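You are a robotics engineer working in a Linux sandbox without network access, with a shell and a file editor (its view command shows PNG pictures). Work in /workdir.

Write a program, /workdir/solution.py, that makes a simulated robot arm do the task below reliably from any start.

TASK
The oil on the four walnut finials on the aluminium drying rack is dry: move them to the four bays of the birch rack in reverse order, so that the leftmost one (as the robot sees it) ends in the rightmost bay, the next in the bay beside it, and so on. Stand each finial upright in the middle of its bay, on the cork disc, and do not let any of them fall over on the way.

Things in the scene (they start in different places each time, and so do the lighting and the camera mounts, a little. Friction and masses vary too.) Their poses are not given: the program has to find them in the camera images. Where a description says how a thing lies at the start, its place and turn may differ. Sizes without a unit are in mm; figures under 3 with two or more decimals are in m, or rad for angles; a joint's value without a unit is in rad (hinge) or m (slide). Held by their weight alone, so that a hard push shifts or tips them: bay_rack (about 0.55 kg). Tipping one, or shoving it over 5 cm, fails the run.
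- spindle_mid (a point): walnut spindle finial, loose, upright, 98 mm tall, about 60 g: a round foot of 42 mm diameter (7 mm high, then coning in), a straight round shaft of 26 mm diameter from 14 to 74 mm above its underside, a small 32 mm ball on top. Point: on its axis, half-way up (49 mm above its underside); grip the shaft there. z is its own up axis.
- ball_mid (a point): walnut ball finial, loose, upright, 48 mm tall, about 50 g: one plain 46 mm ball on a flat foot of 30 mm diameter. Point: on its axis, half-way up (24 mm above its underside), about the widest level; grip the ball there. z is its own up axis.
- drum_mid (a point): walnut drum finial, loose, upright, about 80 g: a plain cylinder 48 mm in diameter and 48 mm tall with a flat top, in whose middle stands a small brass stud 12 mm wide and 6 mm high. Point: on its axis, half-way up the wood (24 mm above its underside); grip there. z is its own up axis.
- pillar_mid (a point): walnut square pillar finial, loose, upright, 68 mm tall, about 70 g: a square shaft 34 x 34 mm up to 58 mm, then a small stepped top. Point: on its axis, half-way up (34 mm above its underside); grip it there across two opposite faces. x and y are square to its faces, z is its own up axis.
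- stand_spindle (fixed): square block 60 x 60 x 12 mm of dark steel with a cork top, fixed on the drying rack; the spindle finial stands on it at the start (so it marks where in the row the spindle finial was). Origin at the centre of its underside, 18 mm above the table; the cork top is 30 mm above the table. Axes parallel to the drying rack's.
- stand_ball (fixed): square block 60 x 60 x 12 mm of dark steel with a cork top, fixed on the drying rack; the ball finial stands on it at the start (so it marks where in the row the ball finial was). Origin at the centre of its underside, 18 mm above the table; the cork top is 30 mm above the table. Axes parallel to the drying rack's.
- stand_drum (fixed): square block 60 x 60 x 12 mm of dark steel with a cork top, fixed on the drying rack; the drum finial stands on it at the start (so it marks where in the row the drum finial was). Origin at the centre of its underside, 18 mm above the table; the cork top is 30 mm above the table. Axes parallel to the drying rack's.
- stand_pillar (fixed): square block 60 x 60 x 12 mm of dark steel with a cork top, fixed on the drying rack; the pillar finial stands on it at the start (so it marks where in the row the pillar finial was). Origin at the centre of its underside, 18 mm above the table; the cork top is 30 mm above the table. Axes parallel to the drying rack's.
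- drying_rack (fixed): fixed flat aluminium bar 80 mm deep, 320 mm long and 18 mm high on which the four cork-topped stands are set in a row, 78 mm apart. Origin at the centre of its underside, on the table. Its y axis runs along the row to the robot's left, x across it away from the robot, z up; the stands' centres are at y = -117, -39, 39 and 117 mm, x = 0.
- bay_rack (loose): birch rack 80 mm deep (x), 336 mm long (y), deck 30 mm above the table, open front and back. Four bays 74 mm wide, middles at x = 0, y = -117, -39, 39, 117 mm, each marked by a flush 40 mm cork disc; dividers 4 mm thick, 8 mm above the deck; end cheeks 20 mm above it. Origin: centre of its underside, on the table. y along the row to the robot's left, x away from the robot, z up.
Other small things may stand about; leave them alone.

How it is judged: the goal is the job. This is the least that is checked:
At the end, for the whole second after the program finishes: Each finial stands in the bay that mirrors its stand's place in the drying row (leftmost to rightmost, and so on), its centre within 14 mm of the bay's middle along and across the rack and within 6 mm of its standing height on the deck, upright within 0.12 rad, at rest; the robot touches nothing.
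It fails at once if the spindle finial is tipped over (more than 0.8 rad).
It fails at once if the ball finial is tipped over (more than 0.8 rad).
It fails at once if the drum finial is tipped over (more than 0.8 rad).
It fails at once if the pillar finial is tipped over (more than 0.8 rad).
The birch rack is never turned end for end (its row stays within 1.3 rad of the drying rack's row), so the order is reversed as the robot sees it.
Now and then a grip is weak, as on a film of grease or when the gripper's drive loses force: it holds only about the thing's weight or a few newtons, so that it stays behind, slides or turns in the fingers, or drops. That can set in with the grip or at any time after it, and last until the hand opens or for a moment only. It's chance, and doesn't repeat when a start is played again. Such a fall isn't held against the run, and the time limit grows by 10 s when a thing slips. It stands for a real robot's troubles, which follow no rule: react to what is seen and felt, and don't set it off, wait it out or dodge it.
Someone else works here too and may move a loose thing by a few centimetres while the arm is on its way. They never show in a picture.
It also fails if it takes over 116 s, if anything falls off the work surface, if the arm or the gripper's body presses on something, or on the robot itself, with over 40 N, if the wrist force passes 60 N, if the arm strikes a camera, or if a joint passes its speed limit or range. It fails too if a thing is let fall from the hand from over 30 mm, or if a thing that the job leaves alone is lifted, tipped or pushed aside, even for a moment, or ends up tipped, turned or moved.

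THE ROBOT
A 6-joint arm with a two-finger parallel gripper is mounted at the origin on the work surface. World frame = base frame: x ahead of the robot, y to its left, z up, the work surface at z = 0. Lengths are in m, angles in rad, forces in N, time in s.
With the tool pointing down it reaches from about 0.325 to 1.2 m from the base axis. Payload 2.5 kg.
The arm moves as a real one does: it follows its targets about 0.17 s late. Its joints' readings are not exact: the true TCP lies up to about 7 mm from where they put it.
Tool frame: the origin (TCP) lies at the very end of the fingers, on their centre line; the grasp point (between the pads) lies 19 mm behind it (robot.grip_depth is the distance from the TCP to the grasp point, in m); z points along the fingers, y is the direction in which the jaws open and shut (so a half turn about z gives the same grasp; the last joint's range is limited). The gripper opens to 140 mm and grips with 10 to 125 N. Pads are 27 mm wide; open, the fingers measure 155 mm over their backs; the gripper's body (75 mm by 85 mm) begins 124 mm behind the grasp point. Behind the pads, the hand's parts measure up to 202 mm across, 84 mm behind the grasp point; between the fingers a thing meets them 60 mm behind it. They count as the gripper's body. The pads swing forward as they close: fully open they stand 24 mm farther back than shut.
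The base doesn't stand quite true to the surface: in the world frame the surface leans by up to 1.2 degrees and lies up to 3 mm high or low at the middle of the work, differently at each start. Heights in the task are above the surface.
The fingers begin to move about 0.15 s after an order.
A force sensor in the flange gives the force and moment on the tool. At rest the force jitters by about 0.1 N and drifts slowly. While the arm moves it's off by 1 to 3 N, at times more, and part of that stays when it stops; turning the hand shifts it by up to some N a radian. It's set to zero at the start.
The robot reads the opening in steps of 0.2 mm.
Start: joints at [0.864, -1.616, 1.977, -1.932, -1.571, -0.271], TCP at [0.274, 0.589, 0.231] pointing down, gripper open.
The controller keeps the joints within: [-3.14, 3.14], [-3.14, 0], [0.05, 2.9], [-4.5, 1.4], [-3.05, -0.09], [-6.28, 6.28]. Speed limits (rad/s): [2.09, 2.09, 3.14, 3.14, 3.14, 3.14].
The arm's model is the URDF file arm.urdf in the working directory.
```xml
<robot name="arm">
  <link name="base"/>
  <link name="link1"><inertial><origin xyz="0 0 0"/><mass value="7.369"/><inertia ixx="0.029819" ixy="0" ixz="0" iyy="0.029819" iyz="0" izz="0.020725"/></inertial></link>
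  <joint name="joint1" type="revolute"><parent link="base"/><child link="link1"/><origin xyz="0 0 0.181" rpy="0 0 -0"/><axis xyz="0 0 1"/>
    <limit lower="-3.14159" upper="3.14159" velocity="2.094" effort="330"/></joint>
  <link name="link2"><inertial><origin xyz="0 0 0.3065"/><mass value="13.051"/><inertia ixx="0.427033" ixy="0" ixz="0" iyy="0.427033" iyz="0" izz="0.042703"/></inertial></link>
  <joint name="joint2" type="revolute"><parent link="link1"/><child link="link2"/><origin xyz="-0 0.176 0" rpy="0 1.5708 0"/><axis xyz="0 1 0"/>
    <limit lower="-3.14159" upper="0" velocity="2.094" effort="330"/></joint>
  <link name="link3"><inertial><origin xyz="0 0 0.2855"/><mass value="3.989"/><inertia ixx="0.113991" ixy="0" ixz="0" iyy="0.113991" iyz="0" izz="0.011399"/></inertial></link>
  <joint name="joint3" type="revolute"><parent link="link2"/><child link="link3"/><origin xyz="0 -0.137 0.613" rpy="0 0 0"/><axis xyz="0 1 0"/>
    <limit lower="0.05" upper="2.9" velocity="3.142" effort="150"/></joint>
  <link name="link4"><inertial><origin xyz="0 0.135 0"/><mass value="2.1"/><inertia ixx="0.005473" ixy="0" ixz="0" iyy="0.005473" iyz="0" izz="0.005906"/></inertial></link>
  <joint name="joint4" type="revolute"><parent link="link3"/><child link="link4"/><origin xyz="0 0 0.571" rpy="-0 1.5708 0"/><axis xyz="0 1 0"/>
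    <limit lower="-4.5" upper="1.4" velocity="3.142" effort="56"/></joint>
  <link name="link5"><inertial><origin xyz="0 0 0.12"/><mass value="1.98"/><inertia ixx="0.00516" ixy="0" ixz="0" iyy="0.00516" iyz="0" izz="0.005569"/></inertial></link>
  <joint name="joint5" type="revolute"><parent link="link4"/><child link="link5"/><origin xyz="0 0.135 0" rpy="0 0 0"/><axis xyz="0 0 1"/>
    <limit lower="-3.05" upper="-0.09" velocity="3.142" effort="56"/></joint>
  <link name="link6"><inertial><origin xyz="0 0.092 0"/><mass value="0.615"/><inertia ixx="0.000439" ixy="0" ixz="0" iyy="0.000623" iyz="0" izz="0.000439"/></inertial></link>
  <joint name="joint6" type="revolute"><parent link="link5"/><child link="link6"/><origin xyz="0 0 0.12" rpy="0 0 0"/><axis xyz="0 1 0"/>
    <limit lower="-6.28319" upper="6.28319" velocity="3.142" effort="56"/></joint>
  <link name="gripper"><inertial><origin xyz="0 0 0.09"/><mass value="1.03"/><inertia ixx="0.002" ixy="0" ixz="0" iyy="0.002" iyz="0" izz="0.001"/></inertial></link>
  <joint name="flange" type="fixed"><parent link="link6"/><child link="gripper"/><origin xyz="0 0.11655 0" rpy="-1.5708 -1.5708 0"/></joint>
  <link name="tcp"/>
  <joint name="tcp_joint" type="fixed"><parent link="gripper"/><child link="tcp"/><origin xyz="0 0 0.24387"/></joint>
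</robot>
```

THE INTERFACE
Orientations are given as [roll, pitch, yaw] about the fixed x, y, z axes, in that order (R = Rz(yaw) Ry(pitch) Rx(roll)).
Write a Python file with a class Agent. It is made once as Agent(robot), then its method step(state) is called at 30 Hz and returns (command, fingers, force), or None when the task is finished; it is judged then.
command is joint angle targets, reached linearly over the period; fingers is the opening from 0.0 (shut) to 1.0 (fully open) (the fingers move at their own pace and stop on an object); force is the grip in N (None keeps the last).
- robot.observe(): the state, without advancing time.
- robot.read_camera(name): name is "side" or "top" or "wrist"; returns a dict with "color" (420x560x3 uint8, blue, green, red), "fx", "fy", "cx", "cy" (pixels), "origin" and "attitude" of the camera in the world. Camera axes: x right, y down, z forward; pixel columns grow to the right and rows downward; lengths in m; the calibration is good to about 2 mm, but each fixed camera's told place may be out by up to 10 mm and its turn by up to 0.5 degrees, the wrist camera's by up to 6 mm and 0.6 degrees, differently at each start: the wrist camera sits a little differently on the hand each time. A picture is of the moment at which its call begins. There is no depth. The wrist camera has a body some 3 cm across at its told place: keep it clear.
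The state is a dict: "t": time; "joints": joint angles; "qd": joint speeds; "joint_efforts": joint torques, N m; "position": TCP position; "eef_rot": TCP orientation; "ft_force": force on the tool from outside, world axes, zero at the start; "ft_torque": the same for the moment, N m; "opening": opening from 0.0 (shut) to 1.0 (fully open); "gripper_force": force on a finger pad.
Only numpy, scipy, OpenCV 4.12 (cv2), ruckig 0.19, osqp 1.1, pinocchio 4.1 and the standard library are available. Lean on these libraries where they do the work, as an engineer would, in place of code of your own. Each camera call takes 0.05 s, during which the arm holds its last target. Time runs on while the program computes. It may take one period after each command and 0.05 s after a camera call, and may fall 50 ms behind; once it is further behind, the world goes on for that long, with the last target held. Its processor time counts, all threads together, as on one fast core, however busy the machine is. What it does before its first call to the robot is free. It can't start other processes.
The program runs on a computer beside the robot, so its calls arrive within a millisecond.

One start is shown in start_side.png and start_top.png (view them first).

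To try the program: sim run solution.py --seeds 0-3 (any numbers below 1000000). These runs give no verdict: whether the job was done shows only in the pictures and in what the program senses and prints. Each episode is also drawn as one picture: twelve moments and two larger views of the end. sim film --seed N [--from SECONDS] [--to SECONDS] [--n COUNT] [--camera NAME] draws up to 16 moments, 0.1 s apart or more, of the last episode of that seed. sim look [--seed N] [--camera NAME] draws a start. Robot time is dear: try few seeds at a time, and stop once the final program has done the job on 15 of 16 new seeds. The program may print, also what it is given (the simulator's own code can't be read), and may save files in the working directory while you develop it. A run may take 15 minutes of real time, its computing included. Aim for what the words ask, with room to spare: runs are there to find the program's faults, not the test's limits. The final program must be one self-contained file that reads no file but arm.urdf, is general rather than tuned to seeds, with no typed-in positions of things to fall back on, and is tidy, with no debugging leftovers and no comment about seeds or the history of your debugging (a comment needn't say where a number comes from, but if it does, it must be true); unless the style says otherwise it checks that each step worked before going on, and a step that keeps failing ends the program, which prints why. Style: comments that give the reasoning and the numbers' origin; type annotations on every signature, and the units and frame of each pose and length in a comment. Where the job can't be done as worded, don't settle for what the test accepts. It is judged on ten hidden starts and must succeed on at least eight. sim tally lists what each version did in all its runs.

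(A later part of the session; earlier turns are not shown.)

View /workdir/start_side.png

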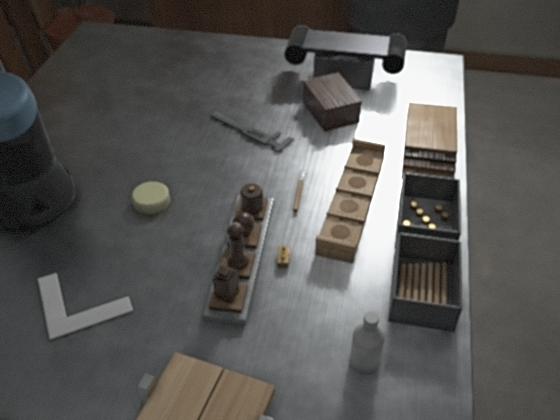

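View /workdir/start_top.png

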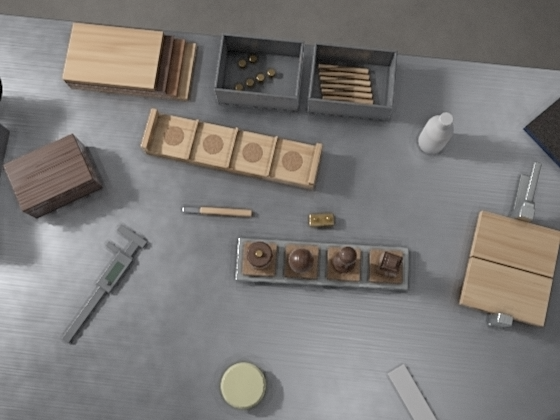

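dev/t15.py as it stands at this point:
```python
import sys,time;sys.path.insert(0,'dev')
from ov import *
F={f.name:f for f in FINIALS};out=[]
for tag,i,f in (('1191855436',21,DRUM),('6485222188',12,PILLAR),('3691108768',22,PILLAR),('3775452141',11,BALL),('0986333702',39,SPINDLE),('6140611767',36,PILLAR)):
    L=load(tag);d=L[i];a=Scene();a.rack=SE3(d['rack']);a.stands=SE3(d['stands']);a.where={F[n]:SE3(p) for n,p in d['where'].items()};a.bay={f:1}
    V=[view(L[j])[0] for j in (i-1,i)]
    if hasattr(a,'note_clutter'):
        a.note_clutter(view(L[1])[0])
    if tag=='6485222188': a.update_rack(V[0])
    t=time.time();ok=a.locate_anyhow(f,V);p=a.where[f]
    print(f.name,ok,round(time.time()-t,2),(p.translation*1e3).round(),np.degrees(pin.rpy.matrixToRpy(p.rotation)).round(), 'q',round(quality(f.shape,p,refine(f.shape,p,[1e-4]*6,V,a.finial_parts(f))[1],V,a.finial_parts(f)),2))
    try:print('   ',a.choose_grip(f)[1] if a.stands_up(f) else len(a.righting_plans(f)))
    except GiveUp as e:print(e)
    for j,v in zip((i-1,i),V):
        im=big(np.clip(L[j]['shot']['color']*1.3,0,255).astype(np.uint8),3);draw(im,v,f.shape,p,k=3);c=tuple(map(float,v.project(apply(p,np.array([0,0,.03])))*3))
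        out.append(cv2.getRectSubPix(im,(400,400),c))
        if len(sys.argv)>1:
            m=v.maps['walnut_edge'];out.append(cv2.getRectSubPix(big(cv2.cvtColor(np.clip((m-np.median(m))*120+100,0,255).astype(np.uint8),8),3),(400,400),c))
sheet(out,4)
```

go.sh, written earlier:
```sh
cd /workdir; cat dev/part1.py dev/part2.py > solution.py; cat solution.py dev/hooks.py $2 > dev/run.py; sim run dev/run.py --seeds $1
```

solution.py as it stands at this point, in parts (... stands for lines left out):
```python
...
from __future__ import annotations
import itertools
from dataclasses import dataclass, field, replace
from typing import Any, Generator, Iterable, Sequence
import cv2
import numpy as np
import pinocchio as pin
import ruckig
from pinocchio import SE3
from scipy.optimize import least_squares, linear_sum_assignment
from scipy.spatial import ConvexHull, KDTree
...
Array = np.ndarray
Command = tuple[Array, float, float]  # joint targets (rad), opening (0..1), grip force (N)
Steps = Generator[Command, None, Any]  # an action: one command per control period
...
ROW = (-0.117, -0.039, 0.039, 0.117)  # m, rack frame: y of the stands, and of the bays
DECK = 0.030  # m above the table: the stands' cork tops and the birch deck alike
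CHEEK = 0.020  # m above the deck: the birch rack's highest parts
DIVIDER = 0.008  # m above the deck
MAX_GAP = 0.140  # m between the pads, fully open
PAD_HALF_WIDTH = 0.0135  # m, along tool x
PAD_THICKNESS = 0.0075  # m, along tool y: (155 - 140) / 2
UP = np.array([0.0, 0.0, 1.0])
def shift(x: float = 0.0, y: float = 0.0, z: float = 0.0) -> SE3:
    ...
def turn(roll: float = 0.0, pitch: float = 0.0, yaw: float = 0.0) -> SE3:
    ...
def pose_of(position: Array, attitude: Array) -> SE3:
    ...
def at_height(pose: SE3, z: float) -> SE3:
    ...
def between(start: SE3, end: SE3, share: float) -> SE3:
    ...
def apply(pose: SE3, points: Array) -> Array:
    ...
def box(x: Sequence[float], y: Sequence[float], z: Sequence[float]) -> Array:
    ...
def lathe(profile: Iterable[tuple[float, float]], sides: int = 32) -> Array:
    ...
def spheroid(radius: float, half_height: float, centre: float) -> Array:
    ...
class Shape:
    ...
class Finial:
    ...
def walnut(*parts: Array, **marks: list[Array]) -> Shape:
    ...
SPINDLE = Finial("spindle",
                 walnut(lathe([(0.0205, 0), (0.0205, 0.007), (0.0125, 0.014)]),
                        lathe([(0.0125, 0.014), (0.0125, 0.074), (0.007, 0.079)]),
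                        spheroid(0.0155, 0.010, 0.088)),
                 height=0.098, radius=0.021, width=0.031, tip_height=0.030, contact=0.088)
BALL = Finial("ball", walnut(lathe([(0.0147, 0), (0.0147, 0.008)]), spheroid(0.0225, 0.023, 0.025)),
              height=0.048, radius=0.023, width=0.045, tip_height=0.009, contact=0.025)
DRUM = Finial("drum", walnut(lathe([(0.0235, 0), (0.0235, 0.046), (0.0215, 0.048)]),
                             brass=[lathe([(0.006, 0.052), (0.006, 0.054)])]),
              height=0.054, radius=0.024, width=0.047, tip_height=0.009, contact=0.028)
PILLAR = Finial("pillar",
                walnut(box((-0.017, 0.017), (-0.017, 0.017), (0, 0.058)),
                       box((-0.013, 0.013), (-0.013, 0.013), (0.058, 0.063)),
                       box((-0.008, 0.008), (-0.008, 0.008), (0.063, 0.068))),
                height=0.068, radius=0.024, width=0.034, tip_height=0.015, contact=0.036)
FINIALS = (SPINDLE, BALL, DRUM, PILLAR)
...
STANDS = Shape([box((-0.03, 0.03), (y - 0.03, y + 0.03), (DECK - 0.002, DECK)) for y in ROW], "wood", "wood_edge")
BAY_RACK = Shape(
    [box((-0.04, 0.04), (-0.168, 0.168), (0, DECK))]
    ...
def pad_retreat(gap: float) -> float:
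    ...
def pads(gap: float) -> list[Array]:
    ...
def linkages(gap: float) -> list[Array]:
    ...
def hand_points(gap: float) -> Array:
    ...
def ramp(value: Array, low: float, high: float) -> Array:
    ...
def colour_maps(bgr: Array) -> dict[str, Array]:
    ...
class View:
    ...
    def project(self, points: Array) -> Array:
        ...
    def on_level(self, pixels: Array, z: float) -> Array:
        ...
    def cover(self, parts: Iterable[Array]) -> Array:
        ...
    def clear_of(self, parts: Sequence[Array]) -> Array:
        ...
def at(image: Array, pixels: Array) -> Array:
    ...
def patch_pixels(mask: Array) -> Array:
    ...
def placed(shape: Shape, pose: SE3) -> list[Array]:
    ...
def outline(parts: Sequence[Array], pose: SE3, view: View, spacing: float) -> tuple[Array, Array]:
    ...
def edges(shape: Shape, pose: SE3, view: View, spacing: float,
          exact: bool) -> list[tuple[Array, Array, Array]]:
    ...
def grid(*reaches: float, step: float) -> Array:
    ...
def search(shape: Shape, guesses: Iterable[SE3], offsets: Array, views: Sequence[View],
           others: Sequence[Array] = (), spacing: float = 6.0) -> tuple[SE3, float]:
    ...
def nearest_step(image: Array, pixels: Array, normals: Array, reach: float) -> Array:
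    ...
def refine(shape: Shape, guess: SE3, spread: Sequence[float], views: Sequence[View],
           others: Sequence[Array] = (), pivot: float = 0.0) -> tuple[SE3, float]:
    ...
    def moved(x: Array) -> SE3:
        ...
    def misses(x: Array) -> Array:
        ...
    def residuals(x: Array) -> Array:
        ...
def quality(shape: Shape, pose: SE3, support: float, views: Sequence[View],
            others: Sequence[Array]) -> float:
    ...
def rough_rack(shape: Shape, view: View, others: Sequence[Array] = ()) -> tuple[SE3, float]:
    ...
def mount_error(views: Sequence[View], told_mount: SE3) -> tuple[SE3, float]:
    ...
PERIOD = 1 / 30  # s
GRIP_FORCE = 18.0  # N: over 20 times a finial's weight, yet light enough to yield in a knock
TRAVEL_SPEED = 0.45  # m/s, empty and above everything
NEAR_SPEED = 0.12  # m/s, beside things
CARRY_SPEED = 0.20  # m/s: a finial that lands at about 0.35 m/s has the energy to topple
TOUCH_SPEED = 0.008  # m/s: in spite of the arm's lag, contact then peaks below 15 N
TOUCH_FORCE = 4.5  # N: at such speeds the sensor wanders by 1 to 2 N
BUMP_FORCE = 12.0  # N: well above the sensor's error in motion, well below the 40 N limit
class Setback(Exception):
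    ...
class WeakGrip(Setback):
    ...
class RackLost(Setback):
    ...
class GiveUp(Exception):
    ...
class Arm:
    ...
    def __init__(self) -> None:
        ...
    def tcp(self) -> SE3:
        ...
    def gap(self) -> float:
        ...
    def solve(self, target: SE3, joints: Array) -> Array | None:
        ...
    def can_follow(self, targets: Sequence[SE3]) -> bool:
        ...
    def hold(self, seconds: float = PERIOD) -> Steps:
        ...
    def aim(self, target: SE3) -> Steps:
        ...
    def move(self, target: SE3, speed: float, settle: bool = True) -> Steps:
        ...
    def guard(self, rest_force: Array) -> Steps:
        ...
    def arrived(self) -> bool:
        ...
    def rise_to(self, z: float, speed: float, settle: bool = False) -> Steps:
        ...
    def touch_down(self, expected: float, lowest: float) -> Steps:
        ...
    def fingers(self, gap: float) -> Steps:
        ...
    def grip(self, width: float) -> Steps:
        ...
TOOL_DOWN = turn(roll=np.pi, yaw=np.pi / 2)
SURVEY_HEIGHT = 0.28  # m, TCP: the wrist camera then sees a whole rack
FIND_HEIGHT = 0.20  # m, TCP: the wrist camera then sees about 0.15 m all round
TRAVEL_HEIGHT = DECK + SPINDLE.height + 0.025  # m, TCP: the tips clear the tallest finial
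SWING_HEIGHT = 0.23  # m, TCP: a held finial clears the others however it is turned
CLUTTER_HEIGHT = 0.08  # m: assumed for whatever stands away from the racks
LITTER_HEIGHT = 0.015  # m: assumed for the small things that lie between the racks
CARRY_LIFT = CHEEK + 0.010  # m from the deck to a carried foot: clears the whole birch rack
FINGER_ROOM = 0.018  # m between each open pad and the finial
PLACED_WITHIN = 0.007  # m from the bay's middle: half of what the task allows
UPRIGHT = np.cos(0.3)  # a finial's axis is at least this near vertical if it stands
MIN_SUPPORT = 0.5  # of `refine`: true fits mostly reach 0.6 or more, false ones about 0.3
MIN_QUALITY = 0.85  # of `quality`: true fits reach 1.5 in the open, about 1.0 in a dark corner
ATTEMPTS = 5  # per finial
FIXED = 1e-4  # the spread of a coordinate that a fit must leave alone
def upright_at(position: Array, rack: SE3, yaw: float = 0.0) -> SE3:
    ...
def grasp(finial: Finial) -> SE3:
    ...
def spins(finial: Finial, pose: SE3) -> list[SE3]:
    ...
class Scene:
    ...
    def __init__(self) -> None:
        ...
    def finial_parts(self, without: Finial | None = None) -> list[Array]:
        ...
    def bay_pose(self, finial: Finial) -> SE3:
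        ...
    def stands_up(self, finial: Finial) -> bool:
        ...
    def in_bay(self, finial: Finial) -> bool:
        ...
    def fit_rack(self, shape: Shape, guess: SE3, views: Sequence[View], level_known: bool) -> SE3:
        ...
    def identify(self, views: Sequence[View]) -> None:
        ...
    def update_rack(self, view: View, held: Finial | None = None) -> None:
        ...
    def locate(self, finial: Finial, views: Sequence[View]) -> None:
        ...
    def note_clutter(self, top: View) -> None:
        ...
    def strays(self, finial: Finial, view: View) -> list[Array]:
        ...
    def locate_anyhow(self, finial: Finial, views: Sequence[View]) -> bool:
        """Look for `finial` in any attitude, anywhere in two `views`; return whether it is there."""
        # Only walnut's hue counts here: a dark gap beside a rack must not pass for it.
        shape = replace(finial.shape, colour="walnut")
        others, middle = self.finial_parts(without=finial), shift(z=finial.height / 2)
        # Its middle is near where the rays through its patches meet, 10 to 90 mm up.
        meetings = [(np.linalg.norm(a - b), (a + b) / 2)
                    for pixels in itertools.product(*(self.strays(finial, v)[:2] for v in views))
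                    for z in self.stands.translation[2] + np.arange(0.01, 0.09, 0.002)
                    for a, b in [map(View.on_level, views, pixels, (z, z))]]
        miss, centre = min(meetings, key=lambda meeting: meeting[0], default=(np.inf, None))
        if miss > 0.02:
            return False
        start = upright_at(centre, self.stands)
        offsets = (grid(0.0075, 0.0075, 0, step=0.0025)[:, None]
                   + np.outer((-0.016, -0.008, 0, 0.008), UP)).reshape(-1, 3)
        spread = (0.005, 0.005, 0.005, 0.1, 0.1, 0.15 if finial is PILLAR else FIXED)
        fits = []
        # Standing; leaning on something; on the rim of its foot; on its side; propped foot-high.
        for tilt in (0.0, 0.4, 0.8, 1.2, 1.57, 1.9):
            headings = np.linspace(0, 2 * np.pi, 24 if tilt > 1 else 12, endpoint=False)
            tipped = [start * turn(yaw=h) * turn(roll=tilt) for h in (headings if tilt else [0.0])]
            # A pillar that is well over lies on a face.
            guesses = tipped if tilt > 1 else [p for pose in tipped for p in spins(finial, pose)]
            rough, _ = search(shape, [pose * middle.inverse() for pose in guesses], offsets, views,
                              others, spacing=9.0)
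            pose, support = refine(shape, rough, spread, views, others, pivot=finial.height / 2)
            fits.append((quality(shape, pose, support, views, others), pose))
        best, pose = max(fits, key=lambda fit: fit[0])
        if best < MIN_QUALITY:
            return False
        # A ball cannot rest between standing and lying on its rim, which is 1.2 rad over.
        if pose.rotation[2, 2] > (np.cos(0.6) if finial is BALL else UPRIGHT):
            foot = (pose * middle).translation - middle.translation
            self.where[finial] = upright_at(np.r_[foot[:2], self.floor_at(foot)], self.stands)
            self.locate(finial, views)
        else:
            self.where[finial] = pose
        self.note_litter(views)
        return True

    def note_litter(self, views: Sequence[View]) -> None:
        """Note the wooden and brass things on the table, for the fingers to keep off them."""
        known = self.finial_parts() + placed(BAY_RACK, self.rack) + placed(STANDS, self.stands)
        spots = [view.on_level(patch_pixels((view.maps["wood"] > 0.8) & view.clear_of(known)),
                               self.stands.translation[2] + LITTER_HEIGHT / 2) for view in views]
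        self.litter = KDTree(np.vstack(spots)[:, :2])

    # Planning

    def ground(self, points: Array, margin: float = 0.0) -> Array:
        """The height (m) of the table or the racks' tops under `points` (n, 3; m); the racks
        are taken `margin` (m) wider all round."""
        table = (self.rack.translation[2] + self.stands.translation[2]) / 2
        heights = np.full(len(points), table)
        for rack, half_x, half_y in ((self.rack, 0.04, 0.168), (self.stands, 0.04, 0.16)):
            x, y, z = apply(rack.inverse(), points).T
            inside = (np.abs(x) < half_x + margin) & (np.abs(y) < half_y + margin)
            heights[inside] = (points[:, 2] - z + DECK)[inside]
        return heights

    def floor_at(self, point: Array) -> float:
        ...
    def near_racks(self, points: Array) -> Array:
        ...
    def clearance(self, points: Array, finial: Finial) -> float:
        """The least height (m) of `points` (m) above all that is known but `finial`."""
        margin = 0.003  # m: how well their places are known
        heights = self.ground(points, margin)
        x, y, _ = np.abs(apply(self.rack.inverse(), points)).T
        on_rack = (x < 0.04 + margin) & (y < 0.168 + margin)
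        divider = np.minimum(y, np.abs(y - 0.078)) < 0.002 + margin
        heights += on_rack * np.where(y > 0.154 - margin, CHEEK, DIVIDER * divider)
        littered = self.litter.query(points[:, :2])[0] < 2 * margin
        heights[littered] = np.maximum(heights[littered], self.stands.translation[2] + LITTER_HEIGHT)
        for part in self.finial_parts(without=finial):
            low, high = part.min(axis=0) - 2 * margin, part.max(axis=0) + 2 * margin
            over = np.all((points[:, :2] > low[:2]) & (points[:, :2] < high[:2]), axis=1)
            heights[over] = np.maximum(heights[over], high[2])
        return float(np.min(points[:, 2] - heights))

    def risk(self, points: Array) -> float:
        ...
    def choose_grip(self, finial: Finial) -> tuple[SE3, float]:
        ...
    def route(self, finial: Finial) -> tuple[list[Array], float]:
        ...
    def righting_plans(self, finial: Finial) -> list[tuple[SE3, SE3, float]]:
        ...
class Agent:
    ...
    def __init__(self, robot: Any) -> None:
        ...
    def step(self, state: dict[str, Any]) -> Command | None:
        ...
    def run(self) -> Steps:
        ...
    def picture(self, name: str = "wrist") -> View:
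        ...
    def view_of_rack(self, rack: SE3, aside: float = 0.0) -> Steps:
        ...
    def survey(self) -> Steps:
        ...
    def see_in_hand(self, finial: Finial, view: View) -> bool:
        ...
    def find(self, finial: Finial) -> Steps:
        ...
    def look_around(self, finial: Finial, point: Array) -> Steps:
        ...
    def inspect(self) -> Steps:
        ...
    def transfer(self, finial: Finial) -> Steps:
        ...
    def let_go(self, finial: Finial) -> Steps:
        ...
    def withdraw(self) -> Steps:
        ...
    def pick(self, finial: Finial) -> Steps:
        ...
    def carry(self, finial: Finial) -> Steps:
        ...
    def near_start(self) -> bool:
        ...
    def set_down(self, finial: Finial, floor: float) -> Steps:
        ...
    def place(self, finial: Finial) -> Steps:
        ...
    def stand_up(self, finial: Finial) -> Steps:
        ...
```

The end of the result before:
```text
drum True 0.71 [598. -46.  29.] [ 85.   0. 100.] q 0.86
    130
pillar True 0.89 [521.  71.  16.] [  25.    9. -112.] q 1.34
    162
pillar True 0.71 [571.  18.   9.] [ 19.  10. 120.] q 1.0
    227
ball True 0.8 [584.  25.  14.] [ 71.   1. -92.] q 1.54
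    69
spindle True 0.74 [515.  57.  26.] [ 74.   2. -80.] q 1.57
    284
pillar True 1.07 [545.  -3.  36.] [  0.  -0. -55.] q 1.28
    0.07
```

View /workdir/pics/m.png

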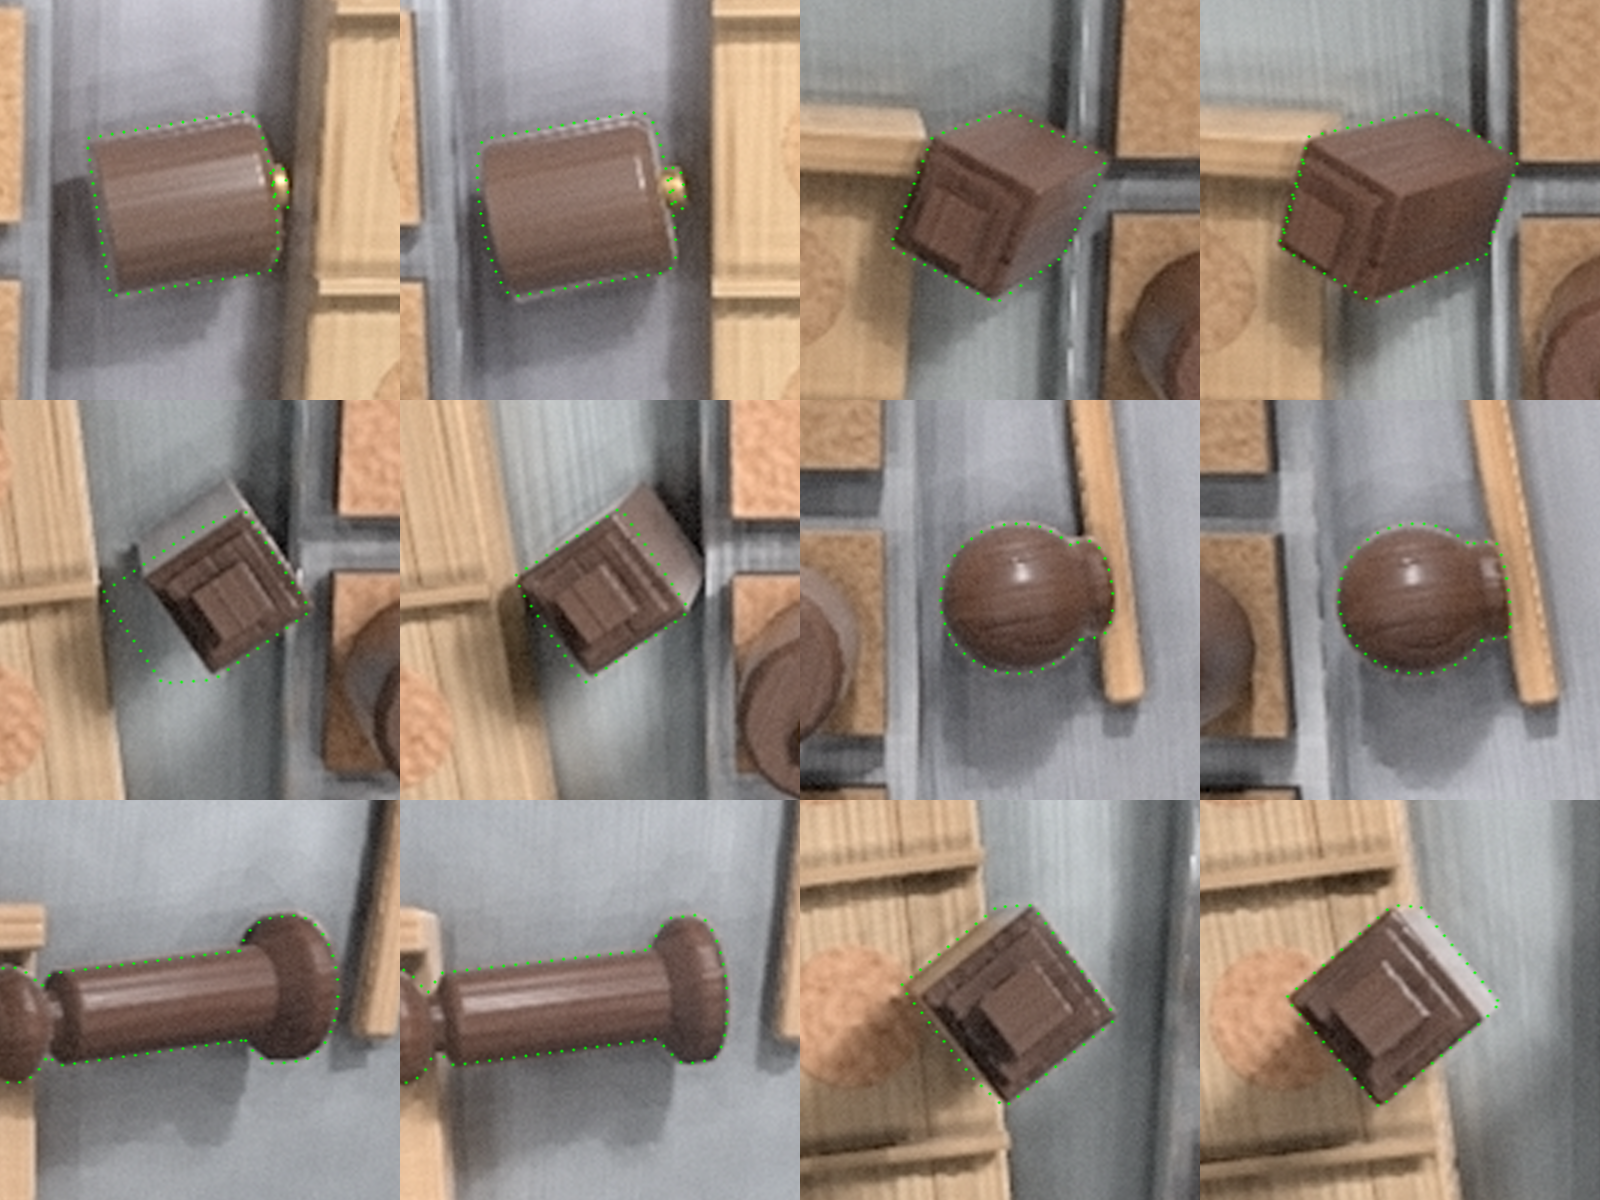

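```bash
cd /workdir; python3 - <<'E'
s=open('dev/part2.py').read()
def rep(a,b):
    global s
    assert a in s,a
    s=s.replace(a,b)
rep('''                   + np.outer((-0.016, -0.008, 0, 0.008), UP)).reshape(-1, 3)''','''                   + np.outer(np.arange(-0.032, 0.009, 0.008), UP)).reshape(-1, 3)''')
rep('''        offsets = (grid(0.0075''','''        # Sides that mirror the table leave only the top in the patch, so look lower too.
        offsets = (grid(0.0075''')
rep('''            fits.append((quality(shape, pose, support, views, others), pose))
''','''            # A half-way tilt needs something to lean on, so it has to fit clearly better.
            unlikely = 0.2 * (0.15 < np.arccos(pose.rotation[2, 2]) < 1.0)
            fits.append((quality(shape, pose, support, views, others) - unlikely, pose))
''')
open('dev/part2.py','w').write(s)
E
cat dev/part1.py dev/part2.py > solution.py; python3 dev/t15.py; cat > dev/t16.py <<'E'
import solution
_q=solution.quality
def q(sh,p,su,*a):
    r=_q(sh,p,su,*a);print('      ',(p.translation*1e3).round(),solution.np.degrees(solution.np.arccos(p.rotation[2,2])).round(),round(su,2),round(r,2));return r
solution.quality=q
exec(open('dev/t15.py').read())
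E
PYTHONPATH=. python3 dev/t16.py
```

```text
drum True 0.5 [605. -48.  12.] [ 60.   1. 105.] q 0.93
    135
pillar True 1.11 [521.  71.  16.] [  25.    9. -112.] q 1.34
    162
pillar True 2.35 [583.  35.   7.] [-0.  0. 31.] q 0.88
    0.07
ball True 0.45 [584.  25.  14.] [ 71.   1. -92.] q 1.54
    69
spindle True 0.64 [515.  57.  26.] [ 74.   2. -80.] q 1.57
    284
pillar True 1.38 [545.  -3.  36.] [  0.  -0. -55.] q 1.29
    0.07
Traceback (most recent call last):
  File "/workdir/dev/t16.py", line 1, in <module>
    import solution
  File "/workdir/solution.py", line 18, in <module>
    import cv2
ModuleNotFoundError: No module named 'cv2'
```

```bash
cd /workdir; sed -i '1i import sys;sys.path.insert(0,"/workdir")' dev/t16.py; python3 dev/t16.py
```

```text
       [620. -36.  12.] 3.0 0.32 0.71
       [610. -50.  -2.] 26.0 0.35 0.77
       [642. -44.  19.] 44.0 0.4 0.83
       [605. -48.  12.] 60.0 0.59 1.15
       [598. -45.  27.] 86.0 0.49 1.09
       [597. -48.  28.] 108.0 0.42 1.04
       [605. -48.  12.] 60.0 0.59 0.93
drum True 0.66 [605. -48.  12.] [ 60.   1. 105.] q 0.93
    135
       [501.  70.   8.] 1.0 0.36 0.77
       [521.  71.  16.] 27.0 0.79 1.67
       [531.  72.  25.] 41.0 0.68 1.37
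       [472.  63.   3.] 66.0 0.42 0.84
       [477.  71.  34.] 90.0 0.31 0.68
       [479.  49.  27.] 108.0 0.32 0.75
       [521.  71.  16.] 27.0 0.79 1.34
pillar True 0.98 [521.  71.  16.] [  25.    9. -112.] q 1.34
    162
       [587.  33.   4.] 5.0 0.67 1.3
       [571.  18.   9.] 21.0 0.57 1.2
       [601.   2.  35.] 47.0 0.5 0.95
       [619.  50.  23.] 72.0 0.34 0.62
       [621.  53.  37.] 92.0 0.4 0.74
       [562.  21.  43.] 110.0 0.36 0.65
       [586.  34.   7.] 0.0 0.24 0.46
       [583.  35.   7.] 0.0 0.55 0.87
       [583.  35.   7.] 0.0 0.55 0.87
       [583.  35.   7.] 0.0 0.56 0.88
pillar True 1.73 [583.  35.   7.] [-0.  0. 31.] q 0.88
    0.07
       [561.  26.  -3.] 1.0 0.68 1.47
       [570.  20.  -2.] 25.0 0.66 1.46
       [580.  24.  10.] 50.0 0.75 1.66
       [584.  25.  14.] 71.0 0.88 1.84
       [587.  26.  27.] 87.0 0.8 1.75
       [584.  28.  31.] 111.0 0.81 1.75
       [584.  25.  14.] 71.0 0.89 1.54
ball True 0.44 [584.  25.  14.] [ 71.   1. -92.] q 1.54
    69
       [469.  51. -31.] 1.0 0.23 0.48
       [446.  44. -26.] 24.0 0.39 0.85
       [511.  56.  23.] 47.0 0.44 1.01
       [515.  57.  26.] 74.0 0.92 1.86
       [426.  39.  36.] 87.0 0.64 1.37
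       [429.  43.  57.] 105.0 0.53 1.22
       [515.  57.  26.] 74.0 0.93 1.57
spindle True 0.62 [515.  57.  26.] [ 74.   2. -80.] q 1.57
    284
       [546.  -3.  32.] 1.0 0.71 1.34
       [562.  10.  42.] 23.0 0.45 0.93
       [519.  21.  52.] 42.0 0.38 0.77
       [510. -28.  63.] 73.0 0.45 0.7
       [508. -28.  76.] 92.0 0.44 0.7
       [578.  25.  79.] 112.0 0.35 0.65
       [545.  -4.  36.] 0.0 0.18 0.4
       [545.  -3.  36.] 0.0 0.72 1.28
       [545.  -3.  36.] 0.0 0.72 1.28
       [545.  -3.  36.] 0.0 0.73 1.29
pillar True 1.42 [545.  -3.  36.] [  0.  -0. -55.] q 1.29
    0.07
```

```bash
cd /workdir; python3 - <<'E'
s=open('dev/part2.py').read()
def rep(a,b):
    global s
    assert a in s,a
    s=s.replace(a,b)
rep('''            # A half-way tilt needs something to lean on, so it has to fit clearly better.
            unlikely = 0.2 * (0.15 < np.arccos(pose.rotation[2, 2]) < 1.0)
''','''            # A half-way tilt needs something to lean on, so it has to fit clearly better; and
            # the deeper a pose sinks into the table, beyond 3 mm of error, the less it counts.
            sunk = self.table_height() - np.vstack(placed(shape, pose))[:, 2].min() - 0.003
            unlikely = 0.2 * (0.15 < np.arccos(pose.rotation[2, 2]) < 1.1) + 30 * max(sunk, 0)
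''')
rep('''        table = (self.rack.translation[2] + self.stands.translation[2]) / 2
        heights = np.full(len(points), table)
''','''        heights = np.full(len(points), self.table_height())
''')
rep('''    def ground(''','''    def table_height(self) -> float:
        """The table's height (m) between the racks."""
        return (self.rack.translation[2] + self.stands.translation[2]) / 2

    def ground(''')
s=s.replace("self.stands.translation[2] + LITTER_HEIGHT","self.table_height() + LITTER_HEIGHT").replace("z in self.stands.translation[2] + np","z in self.table_height() + np")
open('dev/part2.py','w').write(s)
E
cat dev/part1.py dev/part2.py > solution.py; python3 dev/t15.py
cat > dev/drop.py <<'E'

_Agent2=Agent
class Agent(_Agent2):
    drop=None;done=False
    def carry(s,f):
        if not s.done and f.name in WHICH:
            s.done=True;s.drop=s.arm.state['t']+float(np.random.default_rng(int(_TAG)).uniform(.4,1.1));print('INJECT',f.name,round(s.drop,1))
        yield from super().carry(f)
    def step(s,st):
        r=super().step(st)
        if r is not None and s.drop and s.drop<st['t']<s.drop+.25:
            if not hasattr(s,'g'):s.g=st['opening']+.03
            r=(r[0],s.g,r[2])
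        return r
E
(echo "WHICH=('drum',)"; cat dev/drop.py) > dev/d.py; bash dev/go.sh 14-14 dev/d.py; (echo "WHICH=('pillar',)"; cat dev/drop.py) > dev/d.py; bash dev/go.sh 13-13 dev/d.py;  (echo "WHICH=('spindle',)"; cat dev/drop.py) > dev/d.py; bash dev/go.sh 16-17 dev/d.py
```

```text
drum True 0.7 [598. -46.  27.] [86.  0. 99.] q 0.76
    139
pillar True 1.02 [521.  72.  17.] [  25.    9. -112.] q 1.34
    162
pillar True 1.89 [583.  35.   7.] [-0.  0. 31.] q 0.86
    0.07
ball True 0.5 [584.  25.  14.] [ 71.   1. -91.] q 1.54
    63
spindle True 0.5 [516.  57.  25.] [ 75.   2. -80.] q 1.59
    284
pillar True 1.64 [545.  -3.  36.] [  0.  -0. -55.] q 1.28
    0.07
seed 14: ran (56.97 s, 3.68 s of it while the program computed)
  peaks (forces smoothed over 0.04 s; joint_speed as a share of its limit): {'wrist_N': 10.9, 'joint_speed': 0.39}
  printed:
    INJECT drum 24.2
    Done: all four finials stand in their bays.
    force dips []
    1799219114197821950 mount [ 0.6 -1.4 -0.6] {'ball': (3, [-0.2, -0.4, -0.0]), 'pillar': (2, [-0.7, 0.1, -0.0]), 'drum': (1, [-0.3, 2.7, 0.0]), 'spindle': (0, [-0.8, -0.1, -0.0])}
seed 14 drawn, picture: /workdir/pics/film_26_14.png
1 run
seed 13: stopped at 116.01 s: out of time (116.01 s, 4.44 s of it while the program computed)
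  peaks (forces smoothed over 0.04 s; joint_speed as a share of its limit): {'wrist_N': 16.34, 'joint_speed': 0.53}; upsets: ['bay_rack was moved 32 mm at 6.9 s']
  printed:
    INJECT pillar 11.5
    40.3 s, ball: a rack is not where it was seen before.
    60.0 s, ball: a rack is not where it was seen before.
    79.9 s, ball: a rack is not where it was seen before.
    99.7 s, ball: a rack is not where it was seen before.
seed 13 drawn, picture: /workdir/pics/film_27_13.png
1 run
seed 16: ran (68.16 s, 5.34 s of it while the program computed)
  peaks (forces smoothed over 0.04 s; joint_speed as a share of its limit): {'wrist_N': 14.72, 'joint_speed': 0.42}; upsets: ['bay_rack was moved 20 mm at 8.2 s']
  printed:
    35.8 s, drum: the grip is weak.
    INJECT spindle 57.4
    Done: all four finials stand in their bays.
    force dips [35.7]
    1799219494861948612 mount [1.4 0.5 1.3] {'spindle': (3, [0.5, -0.3, -0.0]), 'drum': (2, [-0.3, 1.1, -0.0]), 'ball': (1, [-0.7, -0.1, -0.0]), 'pillar': (0, [-0.3, 0.0, -0.0])}
seed 17: ran (76.53 s, 6.22 s of it while the program computed)
  peaks (forces smoothed over 0.04 s; joint_speed as a share of its limit): {'wrist_N': 13.37, 'joint_speed': 0.38}
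  printed:
    INJECT spindle 48.1
    48.6 s, spindle: it slipped out of the fingers.
    56.3 s, spindle: the grip is weak.
    Done: all four finials stand in their bays.
    force dips []
    1799219494852850989 mount [-5.4  1.4 -1.7] {'spindle': (3, [-1.0, 0.8, 0.0]), 'ball': (2, [0.9, -1.8, 0.0]), 'drum': (1, [0.8, -0.4, -0.0]), 'pillar': (0, [-0.1, -0.5, 0.0])}
seed 16 drawn, picture: /workdir/pics/film_29_16.png
seed 17 drawn, picture: /workdir/pics/film_29_17.png
2 run
```

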